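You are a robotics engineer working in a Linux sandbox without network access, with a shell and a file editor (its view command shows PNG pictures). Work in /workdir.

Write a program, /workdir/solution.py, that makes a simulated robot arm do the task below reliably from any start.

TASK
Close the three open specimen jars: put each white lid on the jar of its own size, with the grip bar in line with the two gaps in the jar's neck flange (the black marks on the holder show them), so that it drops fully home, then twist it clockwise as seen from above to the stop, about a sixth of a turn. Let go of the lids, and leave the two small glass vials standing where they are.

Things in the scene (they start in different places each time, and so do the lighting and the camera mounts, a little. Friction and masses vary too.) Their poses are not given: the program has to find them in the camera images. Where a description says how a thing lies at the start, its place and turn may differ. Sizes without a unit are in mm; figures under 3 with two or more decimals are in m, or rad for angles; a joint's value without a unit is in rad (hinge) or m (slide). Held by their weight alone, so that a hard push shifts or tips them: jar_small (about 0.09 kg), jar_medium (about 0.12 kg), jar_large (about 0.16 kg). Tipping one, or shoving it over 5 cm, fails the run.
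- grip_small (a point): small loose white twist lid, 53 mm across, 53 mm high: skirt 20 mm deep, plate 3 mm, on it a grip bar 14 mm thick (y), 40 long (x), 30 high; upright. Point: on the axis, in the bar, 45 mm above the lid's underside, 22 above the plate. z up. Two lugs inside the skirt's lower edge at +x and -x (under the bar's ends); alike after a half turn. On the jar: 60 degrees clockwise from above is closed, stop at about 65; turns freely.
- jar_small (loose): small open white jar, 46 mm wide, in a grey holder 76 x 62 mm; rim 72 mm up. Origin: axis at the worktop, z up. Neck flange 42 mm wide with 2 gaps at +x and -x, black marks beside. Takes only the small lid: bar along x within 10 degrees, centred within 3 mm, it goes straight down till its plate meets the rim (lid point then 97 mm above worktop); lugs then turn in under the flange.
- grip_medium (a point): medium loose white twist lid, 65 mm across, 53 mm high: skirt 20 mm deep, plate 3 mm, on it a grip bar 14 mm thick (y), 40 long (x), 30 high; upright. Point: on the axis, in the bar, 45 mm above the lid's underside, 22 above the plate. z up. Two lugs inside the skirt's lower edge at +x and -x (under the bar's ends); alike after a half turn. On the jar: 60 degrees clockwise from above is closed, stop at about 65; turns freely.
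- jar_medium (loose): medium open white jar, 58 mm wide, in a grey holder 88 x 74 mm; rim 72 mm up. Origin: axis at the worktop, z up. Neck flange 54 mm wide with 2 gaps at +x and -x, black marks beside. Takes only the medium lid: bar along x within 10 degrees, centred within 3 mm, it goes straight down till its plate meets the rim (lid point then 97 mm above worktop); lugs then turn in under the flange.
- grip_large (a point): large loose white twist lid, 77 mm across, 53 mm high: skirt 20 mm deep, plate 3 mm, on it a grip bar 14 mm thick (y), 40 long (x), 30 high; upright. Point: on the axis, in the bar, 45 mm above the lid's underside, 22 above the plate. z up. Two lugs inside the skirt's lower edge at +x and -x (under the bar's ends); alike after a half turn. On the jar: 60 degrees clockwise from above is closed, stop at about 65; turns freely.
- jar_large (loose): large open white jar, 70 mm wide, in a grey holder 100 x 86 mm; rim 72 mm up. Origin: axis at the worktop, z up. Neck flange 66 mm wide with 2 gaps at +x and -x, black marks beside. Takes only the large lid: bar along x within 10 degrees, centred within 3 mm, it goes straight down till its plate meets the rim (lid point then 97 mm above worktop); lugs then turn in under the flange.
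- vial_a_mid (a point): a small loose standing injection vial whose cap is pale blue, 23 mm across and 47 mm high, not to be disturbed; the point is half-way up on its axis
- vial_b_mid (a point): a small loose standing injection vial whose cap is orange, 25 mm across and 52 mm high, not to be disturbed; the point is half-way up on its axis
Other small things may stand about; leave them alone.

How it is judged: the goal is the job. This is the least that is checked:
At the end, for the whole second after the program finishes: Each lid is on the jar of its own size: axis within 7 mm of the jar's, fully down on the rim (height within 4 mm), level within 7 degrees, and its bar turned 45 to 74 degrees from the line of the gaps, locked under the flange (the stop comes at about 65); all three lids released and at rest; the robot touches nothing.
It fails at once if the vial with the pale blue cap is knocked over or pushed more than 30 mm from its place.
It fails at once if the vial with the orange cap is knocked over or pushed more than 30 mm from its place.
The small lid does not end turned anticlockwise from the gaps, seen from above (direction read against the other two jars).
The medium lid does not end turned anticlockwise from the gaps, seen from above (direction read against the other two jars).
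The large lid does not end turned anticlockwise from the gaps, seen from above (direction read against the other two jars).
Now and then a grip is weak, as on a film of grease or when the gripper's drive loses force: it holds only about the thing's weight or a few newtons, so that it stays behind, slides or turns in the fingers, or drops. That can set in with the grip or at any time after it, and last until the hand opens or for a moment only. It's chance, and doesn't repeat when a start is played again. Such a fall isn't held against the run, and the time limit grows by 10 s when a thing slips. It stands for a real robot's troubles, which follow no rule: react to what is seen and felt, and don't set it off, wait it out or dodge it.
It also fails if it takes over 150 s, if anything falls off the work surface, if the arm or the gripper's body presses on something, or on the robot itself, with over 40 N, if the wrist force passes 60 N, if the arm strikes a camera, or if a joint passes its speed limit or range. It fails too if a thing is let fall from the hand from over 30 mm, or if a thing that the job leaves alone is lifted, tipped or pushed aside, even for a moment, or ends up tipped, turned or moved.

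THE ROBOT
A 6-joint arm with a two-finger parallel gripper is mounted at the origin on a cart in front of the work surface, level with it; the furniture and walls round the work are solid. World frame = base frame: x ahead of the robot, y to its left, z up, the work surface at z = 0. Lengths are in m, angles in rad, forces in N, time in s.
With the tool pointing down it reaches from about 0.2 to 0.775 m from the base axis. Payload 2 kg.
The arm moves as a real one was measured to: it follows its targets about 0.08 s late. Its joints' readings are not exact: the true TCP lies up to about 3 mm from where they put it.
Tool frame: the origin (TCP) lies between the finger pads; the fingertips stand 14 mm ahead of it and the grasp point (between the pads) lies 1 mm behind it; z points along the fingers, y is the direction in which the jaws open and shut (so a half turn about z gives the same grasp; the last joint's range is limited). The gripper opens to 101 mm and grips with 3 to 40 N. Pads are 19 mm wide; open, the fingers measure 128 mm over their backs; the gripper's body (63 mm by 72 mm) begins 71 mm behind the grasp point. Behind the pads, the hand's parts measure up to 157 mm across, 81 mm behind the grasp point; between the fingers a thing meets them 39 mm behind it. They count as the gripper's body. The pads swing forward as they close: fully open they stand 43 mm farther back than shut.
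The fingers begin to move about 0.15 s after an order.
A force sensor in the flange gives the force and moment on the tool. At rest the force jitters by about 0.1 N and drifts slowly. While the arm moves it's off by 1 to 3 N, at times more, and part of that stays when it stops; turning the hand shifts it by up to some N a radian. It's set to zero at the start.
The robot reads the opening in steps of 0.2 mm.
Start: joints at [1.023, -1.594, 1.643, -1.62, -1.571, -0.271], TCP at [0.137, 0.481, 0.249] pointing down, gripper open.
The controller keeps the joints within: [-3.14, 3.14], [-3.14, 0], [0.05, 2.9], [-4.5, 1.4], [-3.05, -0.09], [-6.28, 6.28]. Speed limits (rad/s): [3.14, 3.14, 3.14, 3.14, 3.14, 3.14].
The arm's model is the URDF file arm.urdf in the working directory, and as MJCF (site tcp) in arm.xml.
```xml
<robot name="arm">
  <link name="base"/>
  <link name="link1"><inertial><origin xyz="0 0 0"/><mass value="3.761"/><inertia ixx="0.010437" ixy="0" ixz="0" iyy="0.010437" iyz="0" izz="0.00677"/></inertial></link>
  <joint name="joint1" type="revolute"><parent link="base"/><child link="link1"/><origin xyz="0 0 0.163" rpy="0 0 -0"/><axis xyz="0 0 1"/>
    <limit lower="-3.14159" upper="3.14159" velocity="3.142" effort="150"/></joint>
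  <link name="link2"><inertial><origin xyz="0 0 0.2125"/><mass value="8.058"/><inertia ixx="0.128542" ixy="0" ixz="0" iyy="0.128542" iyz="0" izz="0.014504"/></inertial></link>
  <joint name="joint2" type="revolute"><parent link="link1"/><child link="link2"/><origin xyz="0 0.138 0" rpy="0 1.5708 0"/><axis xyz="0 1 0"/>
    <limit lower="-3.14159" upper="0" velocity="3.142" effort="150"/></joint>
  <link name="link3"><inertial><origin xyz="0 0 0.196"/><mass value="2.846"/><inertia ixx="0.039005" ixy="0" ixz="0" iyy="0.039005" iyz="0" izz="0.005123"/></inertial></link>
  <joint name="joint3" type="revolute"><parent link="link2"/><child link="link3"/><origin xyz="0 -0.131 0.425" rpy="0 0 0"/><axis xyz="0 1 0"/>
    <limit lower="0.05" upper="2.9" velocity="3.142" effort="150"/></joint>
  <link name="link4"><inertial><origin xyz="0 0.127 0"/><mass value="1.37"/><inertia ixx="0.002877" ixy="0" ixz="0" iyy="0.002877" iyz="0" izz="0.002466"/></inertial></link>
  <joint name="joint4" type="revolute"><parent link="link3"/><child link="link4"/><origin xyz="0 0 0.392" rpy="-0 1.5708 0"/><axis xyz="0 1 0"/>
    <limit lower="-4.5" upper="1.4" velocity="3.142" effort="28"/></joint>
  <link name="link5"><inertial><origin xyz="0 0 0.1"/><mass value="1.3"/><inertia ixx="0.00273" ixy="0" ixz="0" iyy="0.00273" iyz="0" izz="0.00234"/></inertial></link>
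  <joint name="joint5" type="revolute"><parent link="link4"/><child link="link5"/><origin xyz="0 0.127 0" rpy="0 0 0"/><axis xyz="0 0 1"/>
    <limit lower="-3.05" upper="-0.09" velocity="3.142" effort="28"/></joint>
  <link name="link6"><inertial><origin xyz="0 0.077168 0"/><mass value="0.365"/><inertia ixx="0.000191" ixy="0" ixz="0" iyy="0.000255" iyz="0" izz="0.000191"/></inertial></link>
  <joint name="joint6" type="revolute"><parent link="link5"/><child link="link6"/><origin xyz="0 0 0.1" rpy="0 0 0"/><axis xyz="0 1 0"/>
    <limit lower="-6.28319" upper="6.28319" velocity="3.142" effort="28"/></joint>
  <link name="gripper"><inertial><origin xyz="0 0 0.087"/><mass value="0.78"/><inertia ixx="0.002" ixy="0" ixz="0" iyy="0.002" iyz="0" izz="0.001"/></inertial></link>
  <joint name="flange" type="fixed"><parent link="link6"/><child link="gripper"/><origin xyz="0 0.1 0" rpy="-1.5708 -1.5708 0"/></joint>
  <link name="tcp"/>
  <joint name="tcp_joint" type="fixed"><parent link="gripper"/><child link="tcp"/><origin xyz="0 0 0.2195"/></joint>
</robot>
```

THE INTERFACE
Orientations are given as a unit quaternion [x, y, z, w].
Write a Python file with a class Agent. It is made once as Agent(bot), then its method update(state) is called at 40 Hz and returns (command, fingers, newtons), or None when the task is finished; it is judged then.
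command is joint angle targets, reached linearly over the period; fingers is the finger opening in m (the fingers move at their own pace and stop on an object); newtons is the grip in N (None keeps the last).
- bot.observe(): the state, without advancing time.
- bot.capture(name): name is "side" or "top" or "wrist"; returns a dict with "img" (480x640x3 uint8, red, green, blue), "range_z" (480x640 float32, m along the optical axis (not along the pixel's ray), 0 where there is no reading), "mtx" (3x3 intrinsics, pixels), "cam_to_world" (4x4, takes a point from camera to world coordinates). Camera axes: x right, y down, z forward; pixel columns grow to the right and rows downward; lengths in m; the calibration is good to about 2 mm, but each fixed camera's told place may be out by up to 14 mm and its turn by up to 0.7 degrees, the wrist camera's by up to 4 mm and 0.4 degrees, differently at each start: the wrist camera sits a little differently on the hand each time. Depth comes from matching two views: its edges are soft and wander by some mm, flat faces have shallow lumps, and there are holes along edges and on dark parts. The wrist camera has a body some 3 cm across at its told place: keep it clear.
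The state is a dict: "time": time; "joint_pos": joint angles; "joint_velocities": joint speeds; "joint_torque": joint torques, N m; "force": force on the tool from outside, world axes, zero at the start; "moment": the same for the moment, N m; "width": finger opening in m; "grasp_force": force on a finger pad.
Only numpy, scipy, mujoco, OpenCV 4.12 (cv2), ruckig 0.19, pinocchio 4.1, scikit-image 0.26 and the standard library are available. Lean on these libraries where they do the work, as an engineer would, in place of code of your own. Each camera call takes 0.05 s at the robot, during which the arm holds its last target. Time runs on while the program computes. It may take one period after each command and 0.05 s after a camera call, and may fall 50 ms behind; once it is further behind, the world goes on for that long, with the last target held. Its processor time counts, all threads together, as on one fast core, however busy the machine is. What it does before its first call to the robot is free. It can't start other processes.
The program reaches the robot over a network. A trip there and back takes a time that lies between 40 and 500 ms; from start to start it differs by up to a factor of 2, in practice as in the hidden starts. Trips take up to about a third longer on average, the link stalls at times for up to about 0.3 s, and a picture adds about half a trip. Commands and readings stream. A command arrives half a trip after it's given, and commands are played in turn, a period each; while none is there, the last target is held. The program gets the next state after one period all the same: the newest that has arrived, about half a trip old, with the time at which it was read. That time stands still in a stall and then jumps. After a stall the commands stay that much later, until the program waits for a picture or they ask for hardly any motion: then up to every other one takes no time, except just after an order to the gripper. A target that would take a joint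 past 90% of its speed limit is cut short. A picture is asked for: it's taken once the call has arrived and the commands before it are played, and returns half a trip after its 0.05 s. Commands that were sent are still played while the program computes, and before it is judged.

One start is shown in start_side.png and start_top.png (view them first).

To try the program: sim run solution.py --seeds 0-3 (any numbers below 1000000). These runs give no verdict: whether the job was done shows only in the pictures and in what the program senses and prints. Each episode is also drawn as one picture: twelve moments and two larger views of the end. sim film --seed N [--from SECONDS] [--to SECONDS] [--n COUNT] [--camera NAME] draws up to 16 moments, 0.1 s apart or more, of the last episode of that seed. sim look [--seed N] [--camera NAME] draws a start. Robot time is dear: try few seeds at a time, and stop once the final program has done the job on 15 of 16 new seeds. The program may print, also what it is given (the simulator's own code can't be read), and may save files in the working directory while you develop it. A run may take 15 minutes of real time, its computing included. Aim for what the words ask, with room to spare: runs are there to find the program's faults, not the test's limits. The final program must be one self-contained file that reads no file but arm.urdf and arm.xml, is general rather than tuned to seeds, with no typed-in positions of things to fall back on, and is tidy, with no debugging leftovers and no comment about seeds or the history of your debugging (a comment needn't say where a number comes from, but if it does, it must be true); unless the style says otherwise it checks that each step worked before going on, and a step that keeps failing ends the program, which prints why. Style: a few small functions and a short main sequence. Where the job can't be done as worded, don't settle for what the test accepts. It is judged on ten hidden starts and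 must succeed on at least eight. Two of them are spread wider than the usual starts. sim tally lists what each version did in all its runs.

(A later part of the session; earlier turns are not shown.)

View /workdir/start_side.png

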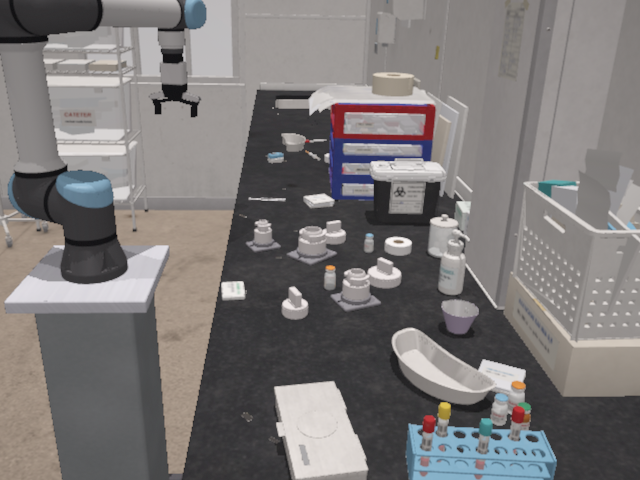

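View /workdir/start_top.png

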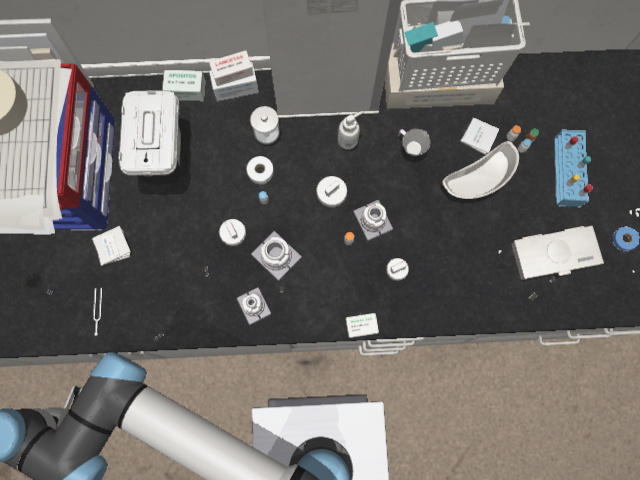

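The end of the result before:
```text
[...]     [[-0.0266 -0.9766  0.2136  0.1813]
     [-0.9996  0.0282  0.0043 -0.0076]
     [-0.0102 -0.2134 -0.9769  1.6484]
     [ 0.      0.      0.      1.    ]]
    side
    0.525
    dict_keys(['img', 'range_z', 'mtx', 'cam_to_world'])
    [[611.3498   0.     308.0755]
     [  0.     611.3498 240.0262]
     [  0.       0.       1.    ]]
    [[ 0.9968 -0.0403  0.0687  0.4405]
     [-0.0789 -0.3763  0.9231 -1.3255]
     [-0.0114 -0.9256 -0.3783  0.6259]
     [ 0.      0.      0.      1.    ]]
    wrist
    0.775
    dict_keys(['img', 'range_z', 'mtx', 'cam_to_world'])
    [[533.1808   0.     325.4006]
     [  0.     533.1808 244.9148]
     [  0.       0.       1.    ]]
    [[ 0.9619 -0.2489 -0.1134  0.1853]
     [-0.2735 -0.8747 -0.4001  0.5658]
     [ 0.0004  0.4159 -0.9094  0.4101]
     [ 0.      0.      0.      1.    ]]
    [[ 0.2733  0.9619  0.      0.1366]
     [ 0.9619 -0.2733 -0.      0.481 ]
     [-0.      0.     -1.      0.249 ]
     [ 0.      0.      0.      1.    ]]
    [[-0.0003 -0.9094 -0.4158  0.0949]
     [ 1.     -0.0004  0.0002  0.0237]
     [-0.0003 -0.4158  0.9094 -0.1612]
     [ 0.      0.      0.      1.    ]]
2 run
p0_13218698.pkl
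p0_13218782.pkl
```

```bash
cd /workdir; cat > v.py <<'E'
import numpy as np,cv2,pickle,glob
def cloud(c):
    z=c['range_z'];K=c['mtx'];T=c['cam_to_world']
    v,u=np.mgrid[:480,:640]
    P=np.stack([(u-K[0,2])/K[0,0]*z,(v-K[1,2])/K[1,1]*z,z],-1)@T[:3,:3].T+T[:3,3]
    P[z==0]=np.nan
    return P
def hcol(h,lo=-.01,hi=.09):
    o=cv2.applyColorMap(np.clip(np.nan_to_num((h-lo)/(hi-lo))*255,0,255).astype(np.uint8),cv2.COLORMAP_TURBO);o[np.isnan(h)]=0;return o
E
python3 -c "
from v import *
rows=[]
for f in sorted(glob.glob('d/p0*')):
    c=pickle.load(open(f,'rb'))['top'];P=cloud(c)
    rows.append(np.hstack([cv2.resize(x[80:340,140:480],None,fx=2.8,fy=2.8,interpolation=cv2.INTER_NEAREST) for x in (c['img'][...,::-1],hcol(P[...,2]))]))
    print(P[100,150],P[100,450],P[310,150],P[310,450])
cv2.imwrite('m.png',np.vstack(rows))"
```

View /workdir/m.png

```text
[0.81645017 0.39007171 0.16068489] [ 0.87198906 -0.35783303 -0.00475098] [0.33321214 0.41464461 0.00500233] [ 0.32021163 -0.32591749 -0.00770733]
[0.8540376  0.38943599 0.18509495] [ 0.9113154  -0.37437765  0.00534999] [0.36498923 0.4200112  0.01449961] [ 0.34523681 -0.33463587  0.00376718]
```

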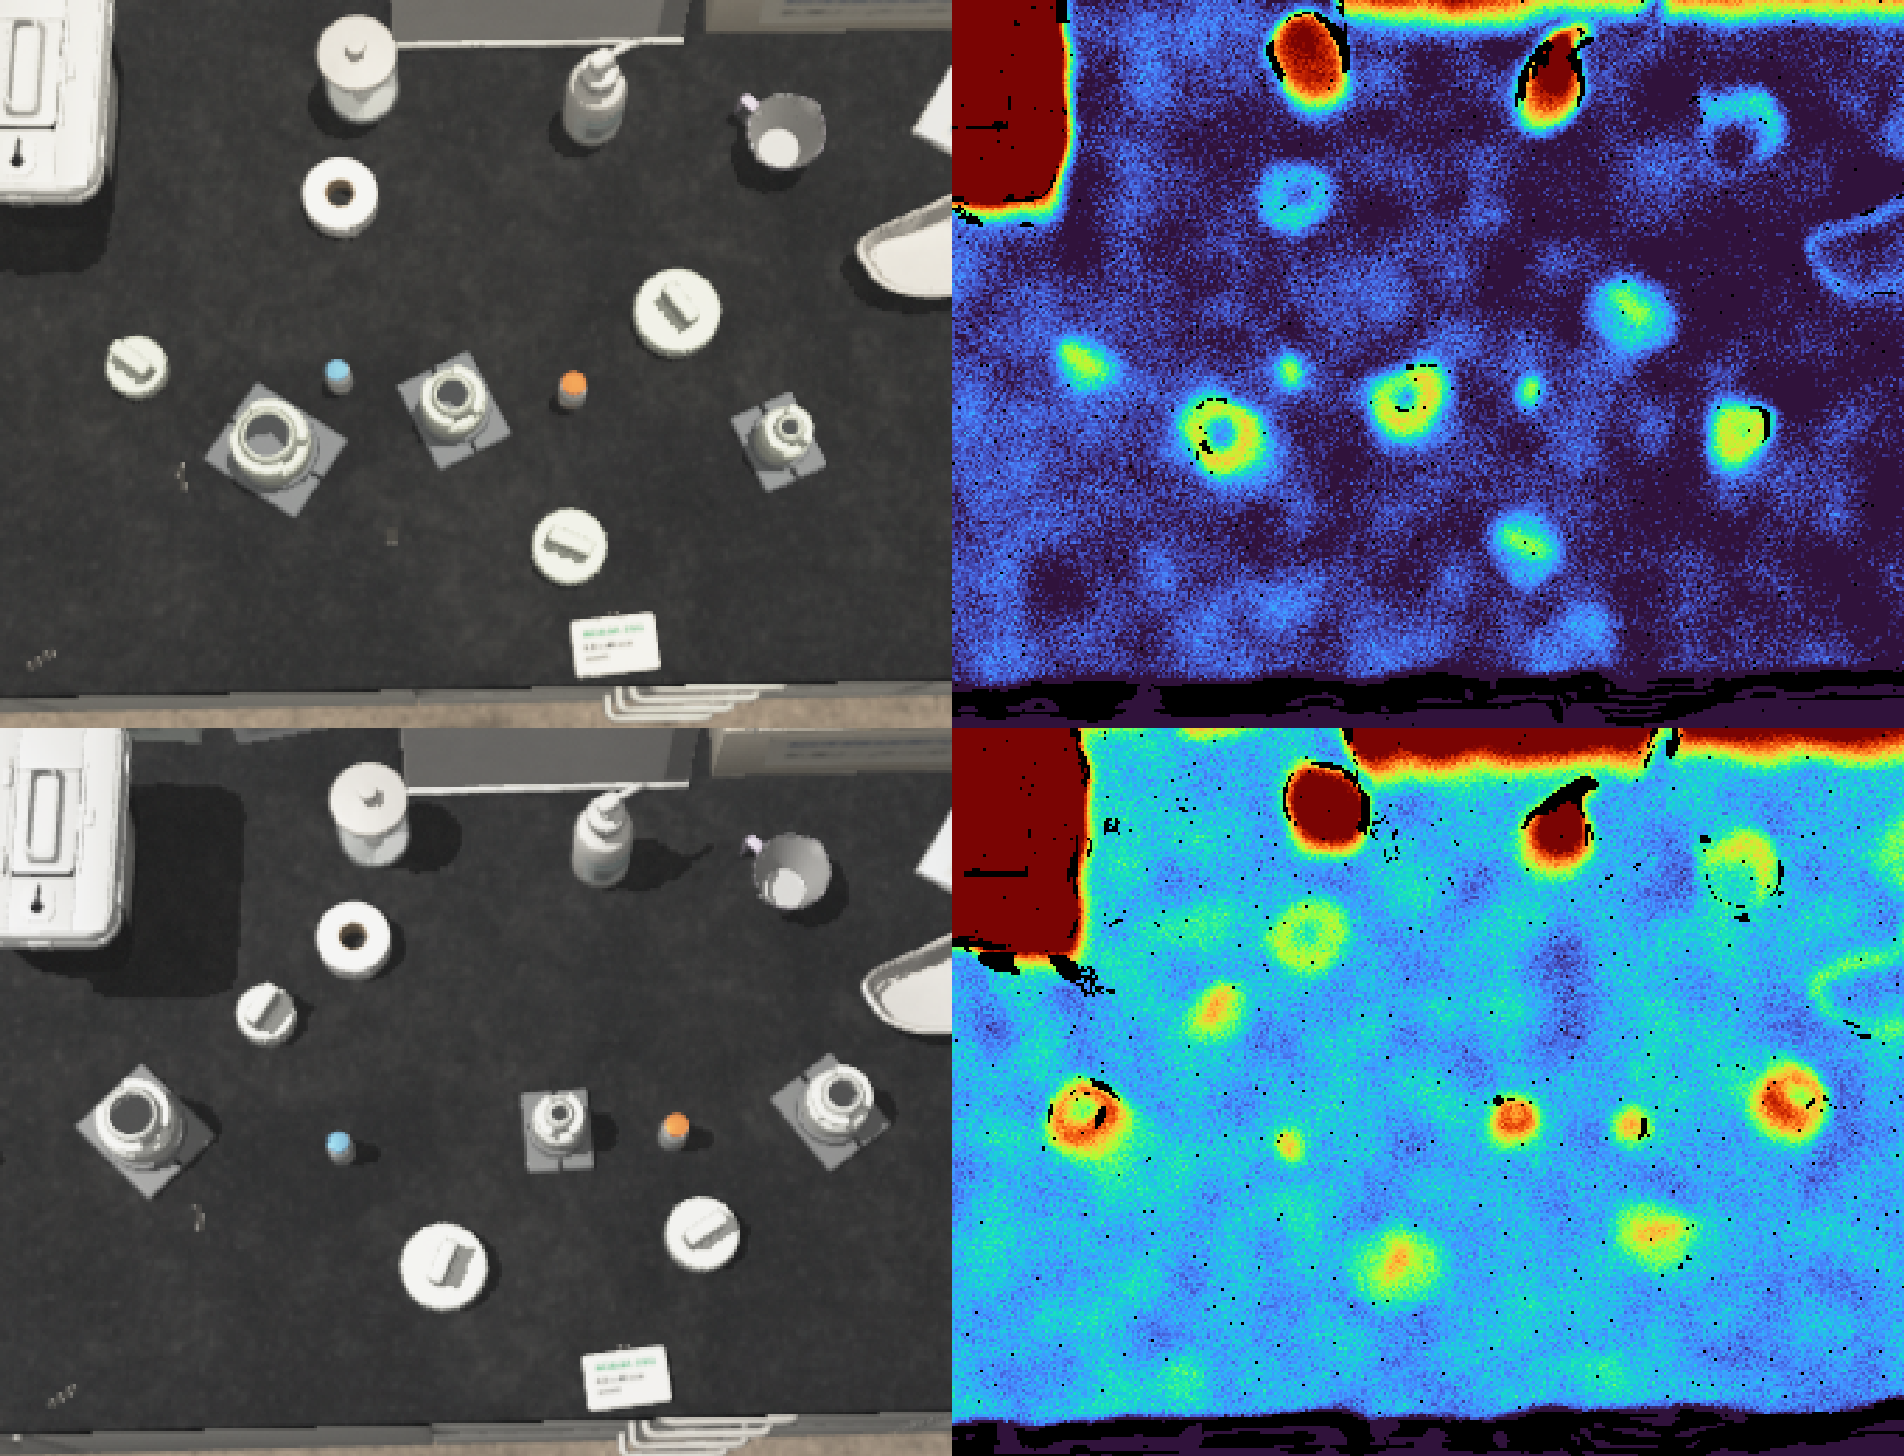

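```bash
cd /workdir; cat > base.py <<'E'
import numpy as np, pickle, time, mujoco, cv2
from ruckig import Ruckig, InputParameter, Trajectory, Synchronization
from scipy.spatial.transform import Rotation as Rot
DT=0.025
class Arm:
    def __init__(s):
        s.m=mujoco.MjModel.from_xml_path('arm.xml'); s.d=mujoco.MjData(s.m)
    def fk(s,q):
        s.d.qpos[:]=q; mujoco.mj_kinematics(s.m,s.d)
        T=np.eye(4);T[:3,:3]=s.d.site_xmat[0].reshape(3,3);T[:3,3]=s.d.site_xpos[0];return T
    def ik(s,p,q):
        c,n=np.cos(p[3]),np.sin(p[3]);R=np.array([[c,n,0],[n,-c,0],[0,0,-1]]);J=np.zeros((6,6));q=q.copy()
        for _ in range(10):
            T=s.fk(q);e=np.r_[p[:3]-T[:3,3],Rot.from_matrix(R@T[:3,:3].T).as_rotvec()]
            if np.abs(e).max()<1e-6:break
            mujoco.mj_comPos(s.m,s.d);mujoco.mj_jacSite(s.m,s.d,J[:3],J[3:],0);q+=np.linalg.solve(J,e)
        return q
class Base:
    def __init__(s,bot):
        s.bot=bot;s.arm=Arm();s.st=bot.observe();s.q=s.st['joint_pos'].copy();T=s.arm.fk(s.q)
        s.p=np.r_[T[:3,3],np.arctan2(T[1,0],T[0,0])];s.w=0.1;s.f=20;s.g=s.main();s.log=[]
    def update(s,st):
        s.st=st;s.log.append((st,s.p.copy()))
        try: next(s.g)
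        except StopIteration: return None
        return s.q,s.w,s.f
    def move(s,p,v=.35):
        i=InputParameter(4);i.current_position=list(s.p);i.target_position=list(p)
        i.max_velocity=[v,v,v,1.8];i.max_acceleration=[1.2,1.2,1.2,5];i.max_jerk=[8,8,8,40];i.synchronization=Synchronization.Phase
        t=Trajectory(4);Ruckig(4).calculate(i,t)
        for k in np.arange(DT,t.duration+DT,DT):
            s.p=np.array(t.at_time(min(k,t.duration))[0]);s.q=s.arm.ik(s.p,s.q);yield
    def wait(s,t):
        for _ in range(int(t/DT)):yield
E
python3 -c "
from v import *
c=pickle.load(open(sorted(glob.glob('d/p0*'))[0],'rb'))['top'];P=cloud(c)
for u,v in [(138,368),(275,447),(453,408),(778,440),(677,312),(568,547)]:
    print(P[int(v/2.8+80),int(u/2.8+140)])
"
(cat base.py; cat <<'E'
class Agent(Base):
    def main(s):
        out=[]
        for x,y in POS:
            for yaw,z in [(np.pi,.17),(np.pi/2,.17)]:
                yield from s.move([x,y,z,yaw]);yield from s.wait(.4)
                c=s.bot.capture('wrist');yield;c['st']=s.st;c['p']=s.p.copy();c['T']=s.arm.fk(s.st['joint_pos']);out.append(c)
        pickle.dump((out,s.log),open('d/p1.pkl','wb'))
E
) > probe1.py
```

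```text
[0.57483695 0.31749081 0.0343313 ]
[0.50245314 0.19576892 0.02892992]
[0.5351889  0.03926614 0.02754878]
[ 0.49561754 -0.24482883  0.04547251]
[ 0.61581863 -0.1619275   0.03816878]
[ 0.40669905 -0.05906142  0.03574254]
```

```bash
cd /workdir; echo "POS=[(.575,.315),(.502,.196),(.535,.039),(.496,-.245),(.616,-.162),(.407,-.059)]" >> probe1.py; sim run probe1.py --seeds 1; python3 -c "
from v import *
o,_=pickle.load(open('d/p1.pkl','rb'))
im=[c['img'][...,::-1] for c in o]
cv2.imwrite('m.png',np.vstack([np.hstack(im[i:i+3]) for i in (0,3,6,9)]))
im=[hcol(cloud(c)[...,2]) for c in o]
cv2.imwrite('m2.png',np.vstack([np.hstack(im[i:i+3]) for i in (0,3,6,9)]))
"
```

View /workdir/m.png

View /workdir/m2.png

```text
seed 1: ran (25.88 s)
  peaks (forces smoothed over 0.04 s; joint_speed as a share of its limit): {'wrist_N': 1.6, 'joint_speed': 0.76}
seed 1 drawn, picture: /workdir/pics/film_3_1.png
1 run
```

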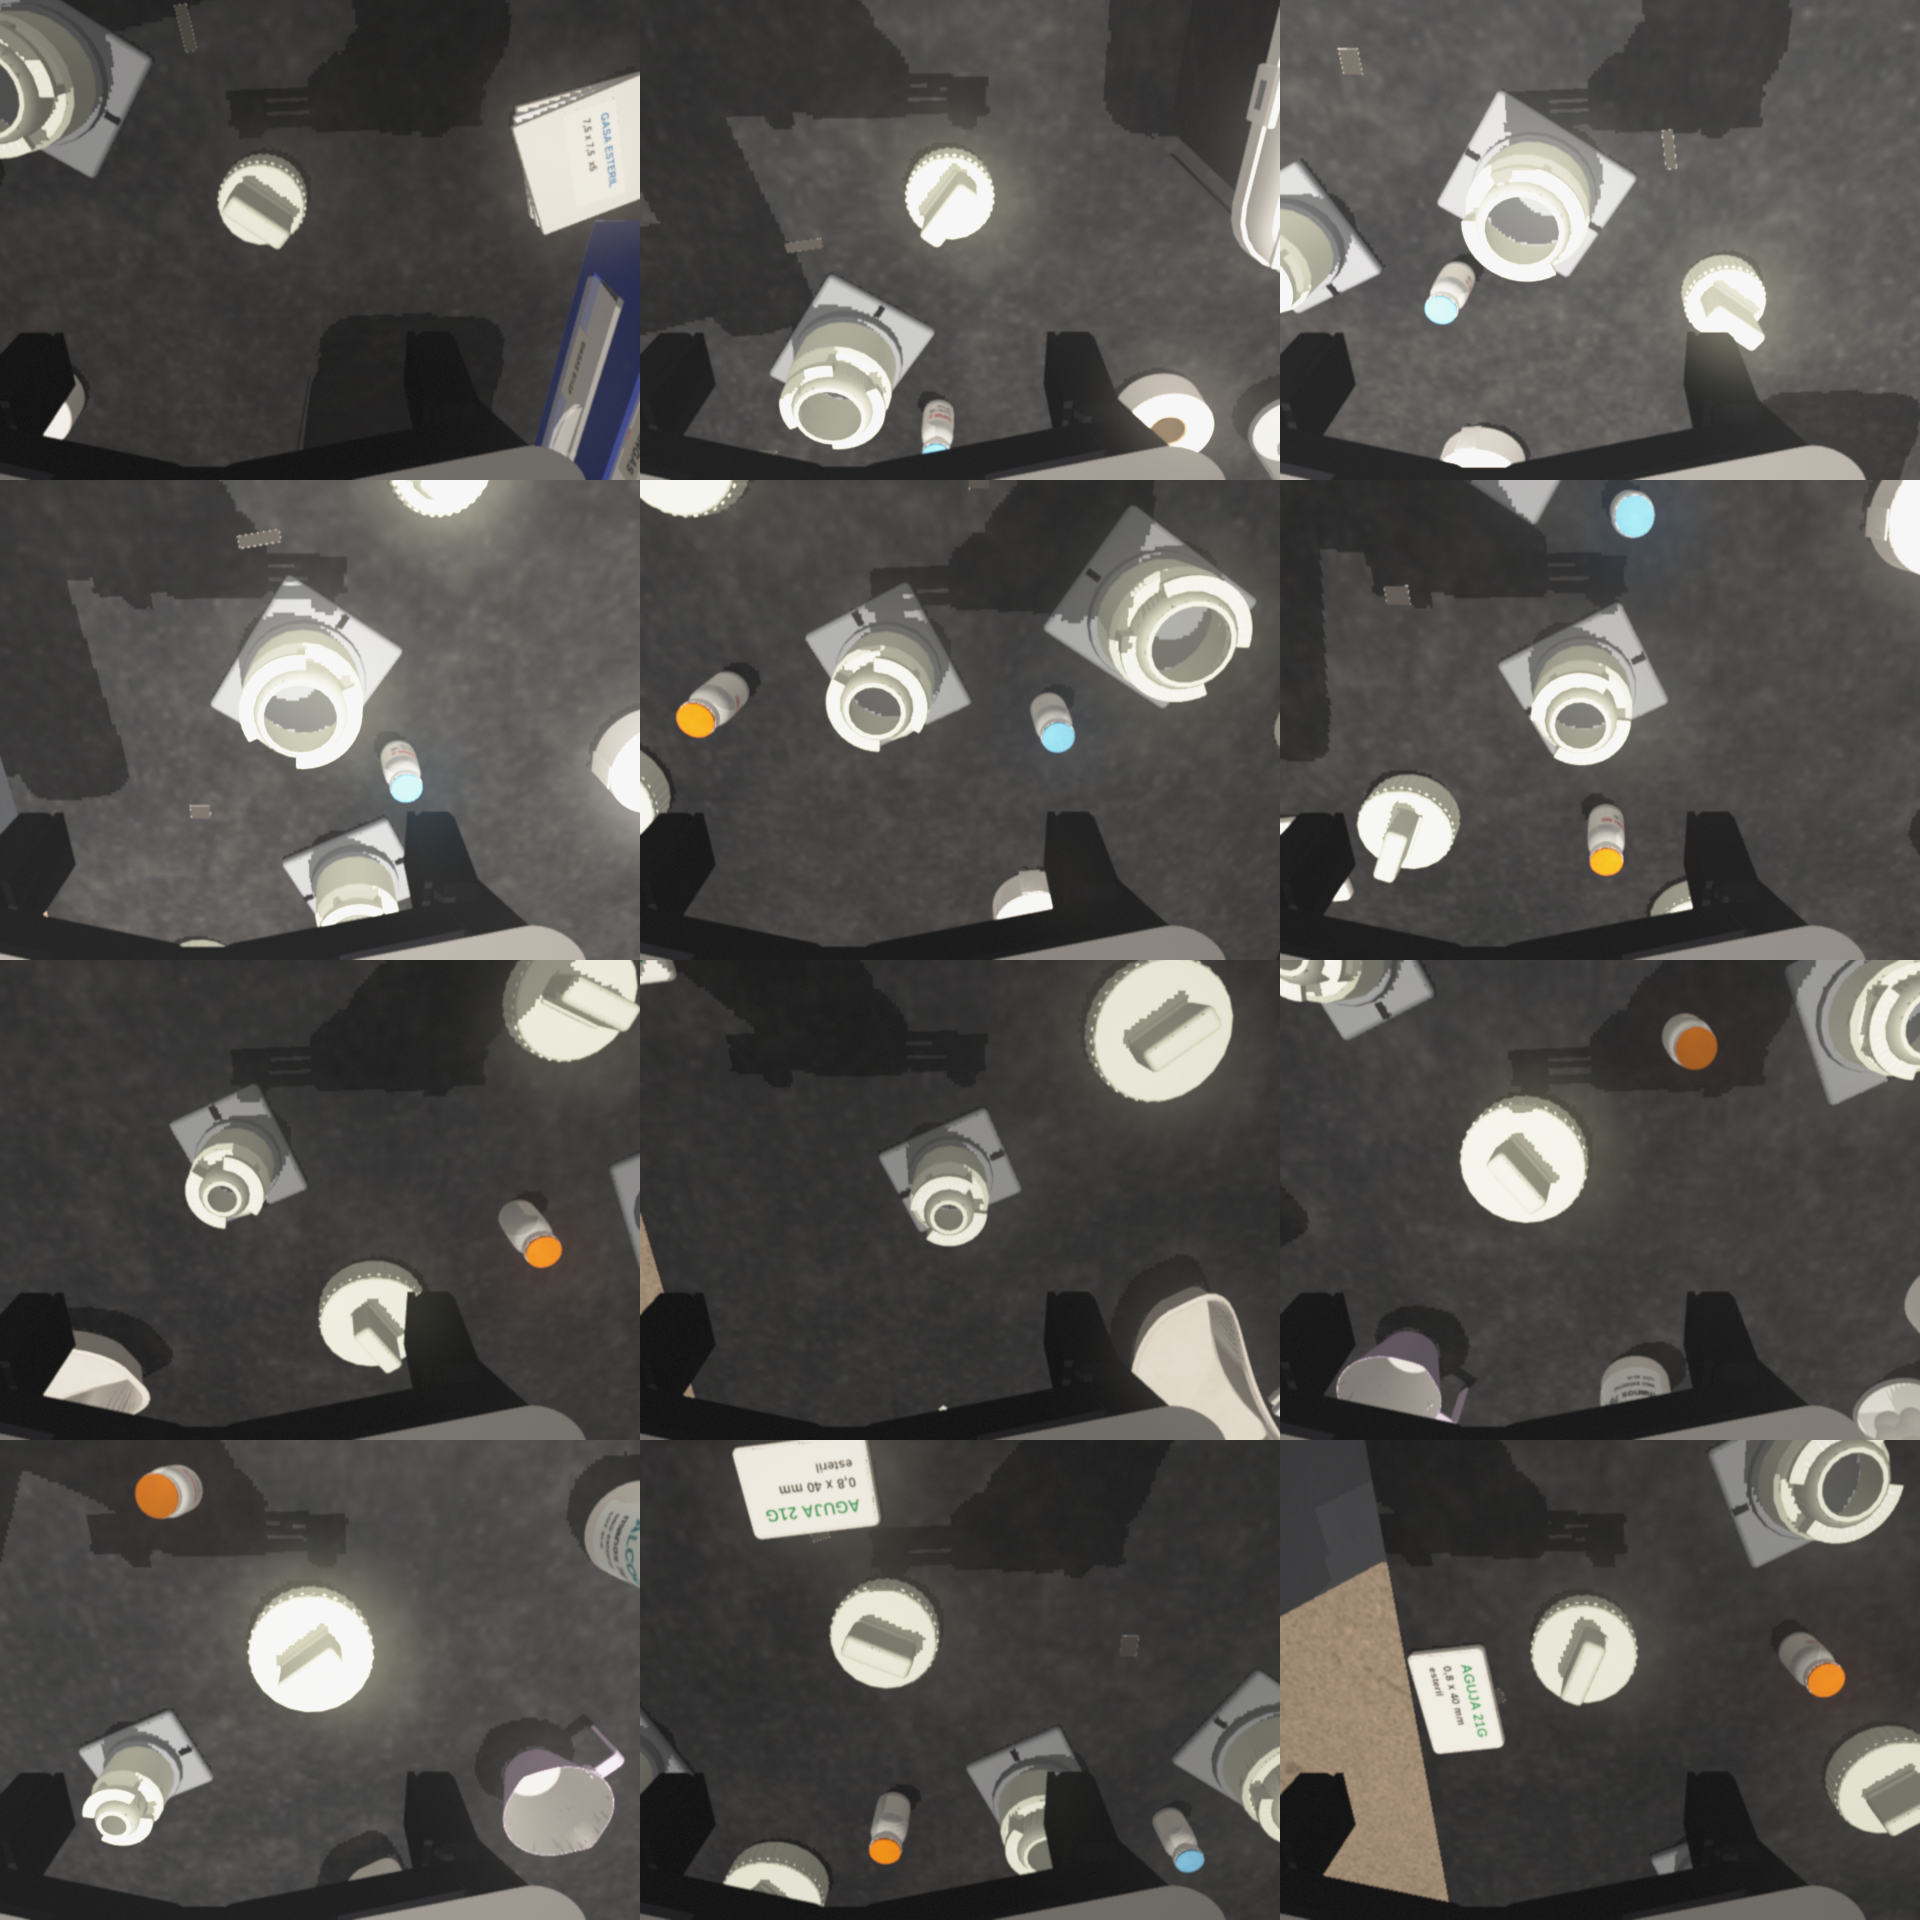

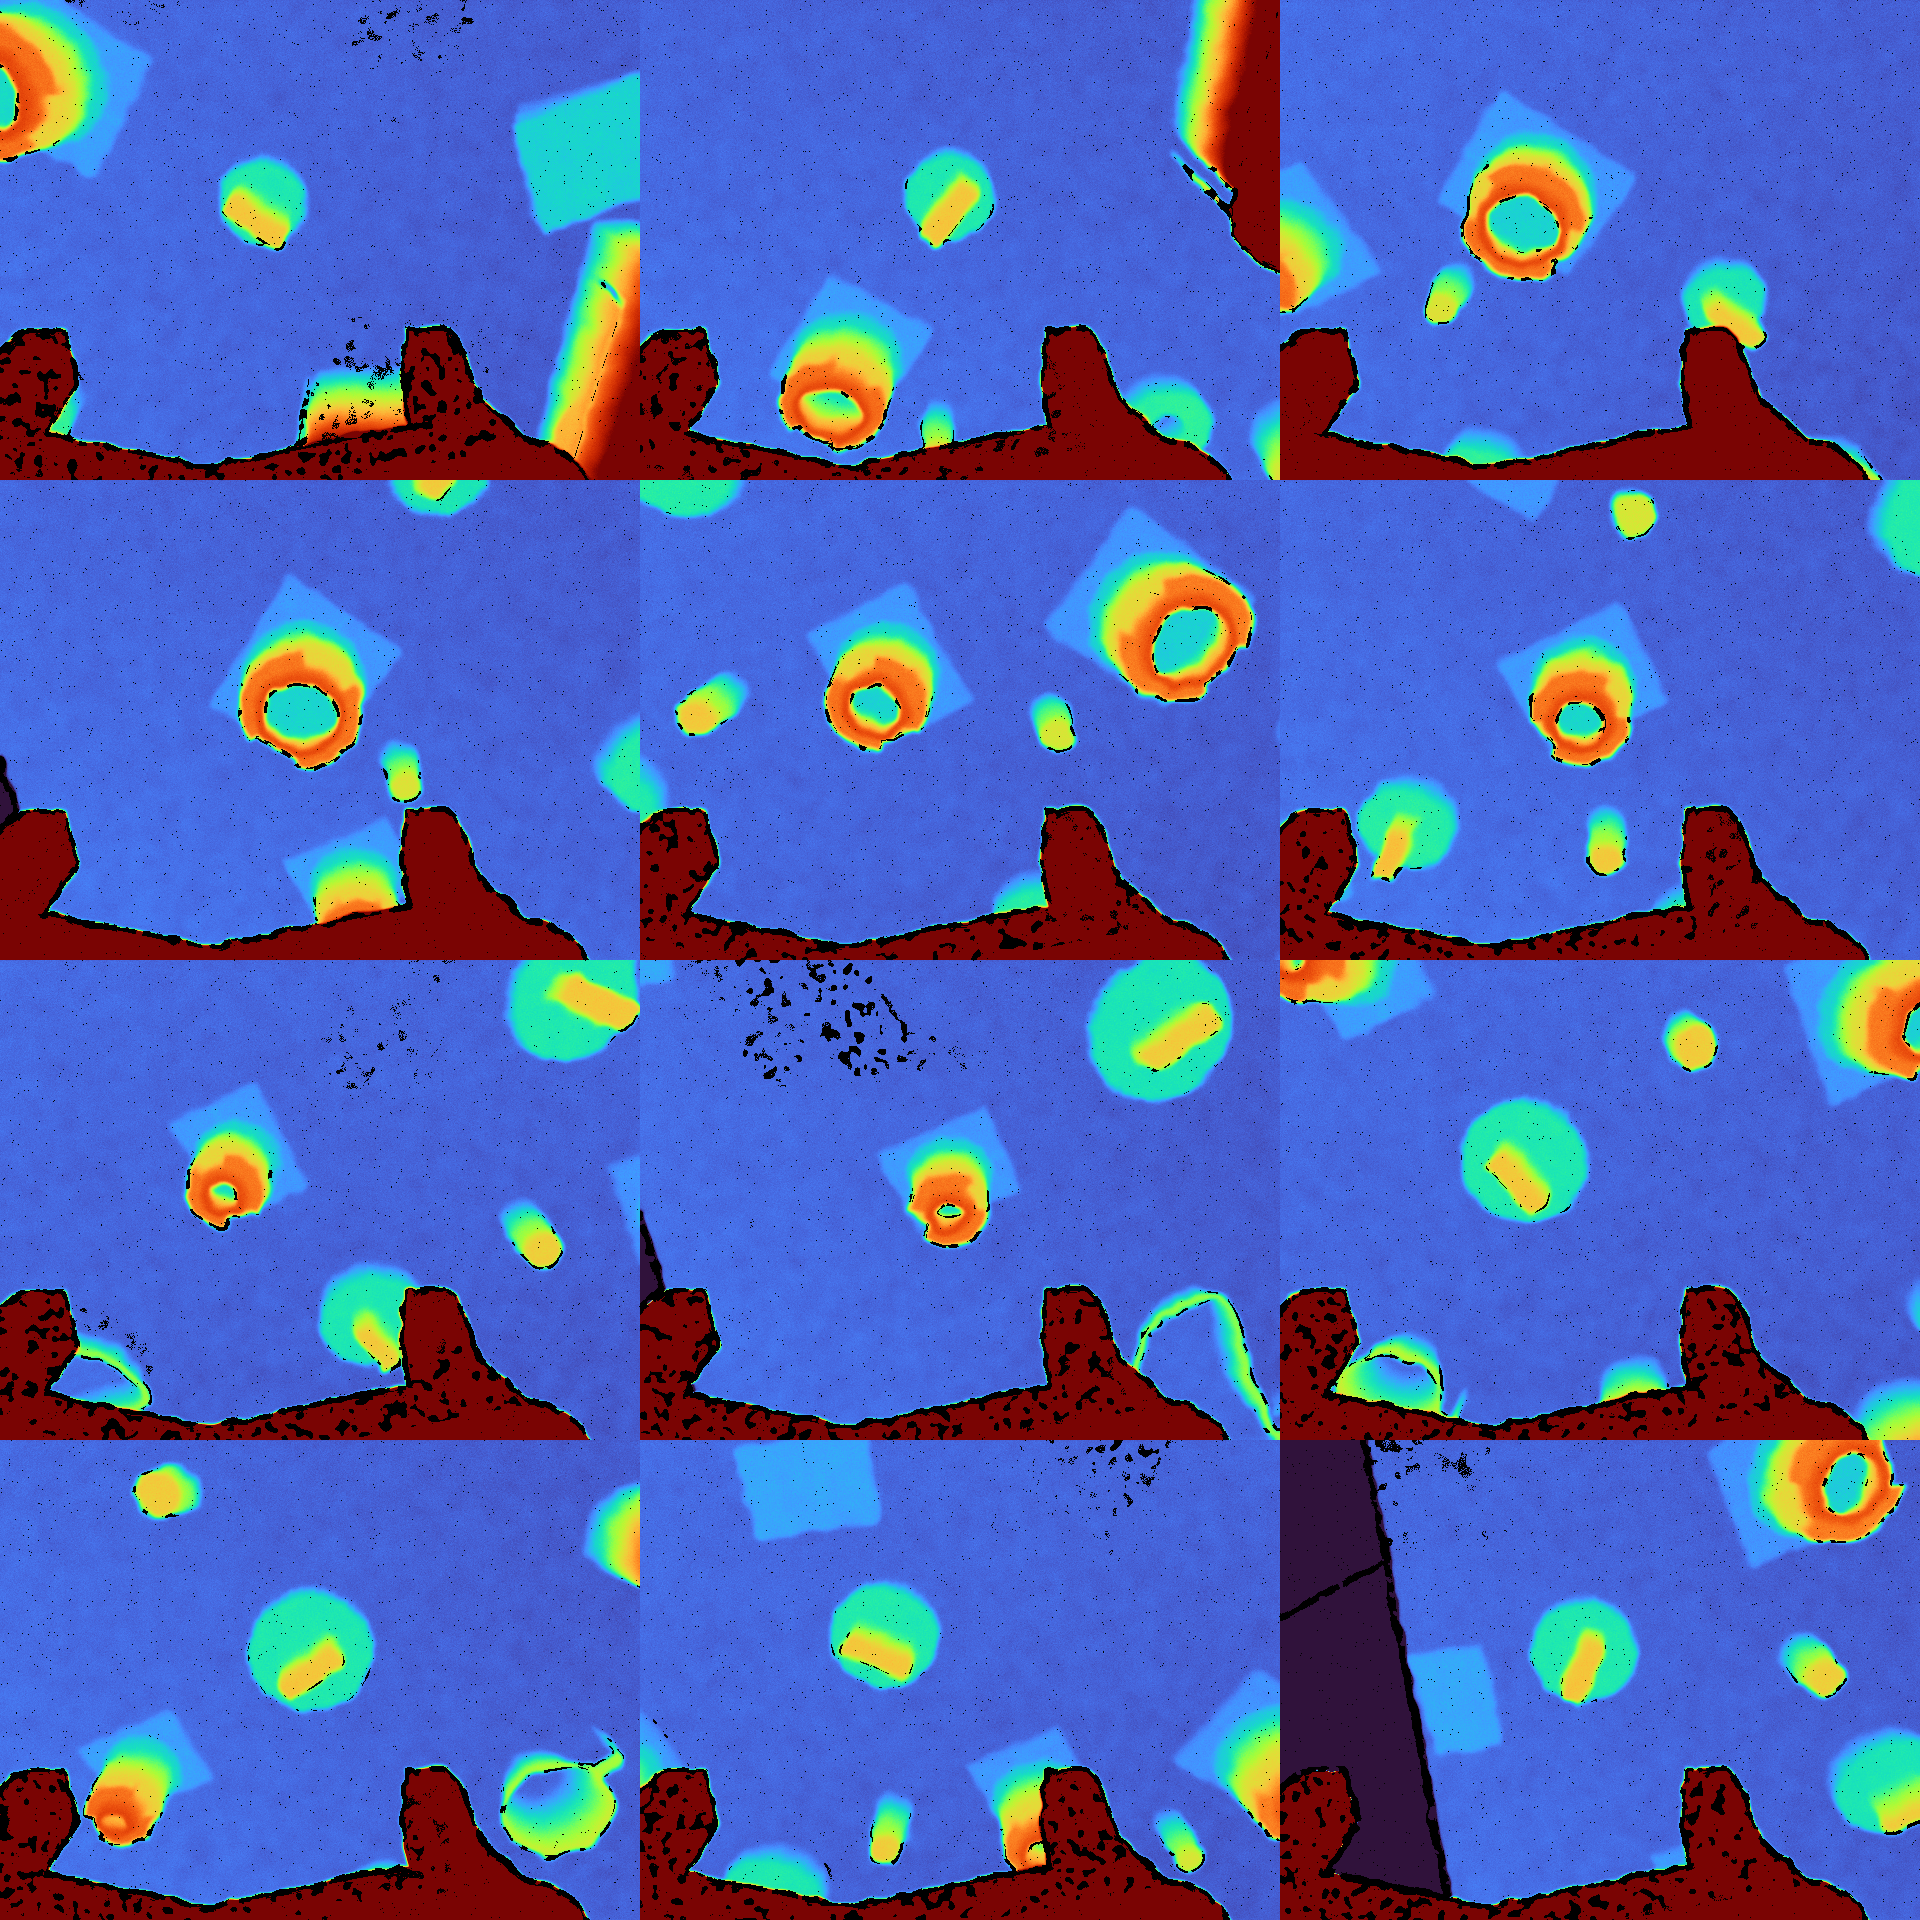

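```bash
cd /workdir; cat >> v.py <<'E'
def ortho(c,ctr,z,half=.07,res=.00025,src=None):
    g=np.arange(-half,half,res);X,Y=np.meshgrid(ctr[0]+g,ctr[1]-g)
    P=np.stack([X,Y,np.full_like(X,z)],-1);T=c['cam_to_world'];p=(P-T[:3,3])@T[:3,:3]@c['mtx'].T
    return cv2.remap(c['img'][...,::-1] if src is None else src,(p[...,0]/p[...,2]).astype('f'),(p[...,1]/p[...,2]).astype('f'),cv2.INTER_CUBIC)
E
python3 -c "
from v import *
import matplotlib
" ; python3 -c "
from v import *
o,_=pickle.load(open('d/p1.pkl','rb'))
rows=[]
for i in (3,4,7):
    c=o[i];P=cloud(c);h=hcol(P[...,2],.04,.08)
    rows.append(np.hstack([ortho(c,c['p'],.005),ortho(c,c['p'],.066),ortho(c,c['p'],.066,src=h)]))
cv2.imwrite('m.png',np.vstack(rows))
for c in o:
    P=cloud(c);m=(np.abs(P[...,2])<.004);Q=P[m]-np.r_[c['p'][:2],0];A=np.c_[Q[:,:2],np.ones(len(Q))];k=np.linalg.lstsq(A,Q[:,2],rcond=None)[0]
    Z=P[...,2]-(P[...,:2]-c['p'][:2])@k[:2]-k[2]
    m=np.linalg.norm(P[...,:2]-c['p'][:2],axis=-1)<.06
    hh,e=np.histogram(Z[m]*1000,np.arange(2,80,.5));pk=[e[j]+.25 for j in range(2,len(hh)-2) if hh[j]==hh[j-2:j+3].max() and hh[j]>200]
    print(np.round(k*1000,1),np.std(A@k-Q[:,2]).round(5),pk, (np.linalg.inv(c['T'])@c['cam_to_world'])[:3,3].round(4), (c['T'][:3,3]-c['p'][:3]).round(4))
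"
```

View /workdir/m.png

```text
[-0.1 -6.3  1.7] 0.00079 [np.float64(22.75), np.float64(52.75)] [ 0.0949  0.0236 -0.1612] [-0.  0. -0.]
[-3.6 -6.1  1.7] 0.00077 [np.float64(22.75), np.float64(52.75)] [ 0.0949  0.0236 -0.1612] [-0. -0. -0.]
[-1.  -6.2  1.7] 0.00079 [np.float64(7.75), np.float64(17.75), np.float64(64.75), np.float64(69.75)] [ 0.0949  0.0236 -0.1612] [-0. -0. -0.]
[-4.5 -5.6  1.7] 0.00077 [np.float64(7.75), np.float64(17.75), np.float64(49.75), np.float64(64.75), np.float64(69.75)] [ 0.0949  0.0236 -0.1611] [-0.  0.  0.]
[-2.4 -5.1  1.8] 0.00079 [np.float64(7.75), np.float64(17.75), np.float64(64.75)] [ 0.0949  0.0236 -0.1611] [ 0. -0.  0.]
[-5.7 -4.7  1.7] 0.00077 [np.float64(8.25), np.float64(18.25), np.float64(64.75), np.float64(70.25)] [ 0.0949  0.0236 -0.1611] [ 0. -0.  0.]
[-3.3 -2.7  1.8] 0.0008 [np.float64(7.75), np.float64(64.75)] [ 0.0949  0.0236 -0.1612] [0. 0. 0.]
[-6.1 -3.2  1.7] 0.00082 [np.float64(7.75), np.float64(64.75)] [ 0.0949  0.0236 -0.1612] [ 0.  0. -0.]
[-2.6 -3.9  1.7] 0.0008 [np.float64(22.75), np.float64(52.75)] [ 0.0949  0.0236 -0.1611] [-0. -0.  0.]
[-6.1 -3.7  1.7] 0.00078 [np.float64(22.75), np.float64(52.75)] [ 0.0949  0.0236 -0.1612] [ 0.  0. -0.]
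[-3.  -3.5  1.9] 0.0008 [np.float64(22.75), np.float64(52.25)] [ 0.0949  0.0236 -0.1612] [-0.  0. -0.]
[-6.4 -3.3  1.8] 0.00082 [np.float64(22.75), np.float64(52.75)] [ 0.0949  0.0236 -0.1611] [ 0. -0.  0.]
Traceback (most recent call last):
  File "<string>", line 3, in <module>
    import matplotlib
ModuleNotFoundError: No module named 'matplotlib'
```

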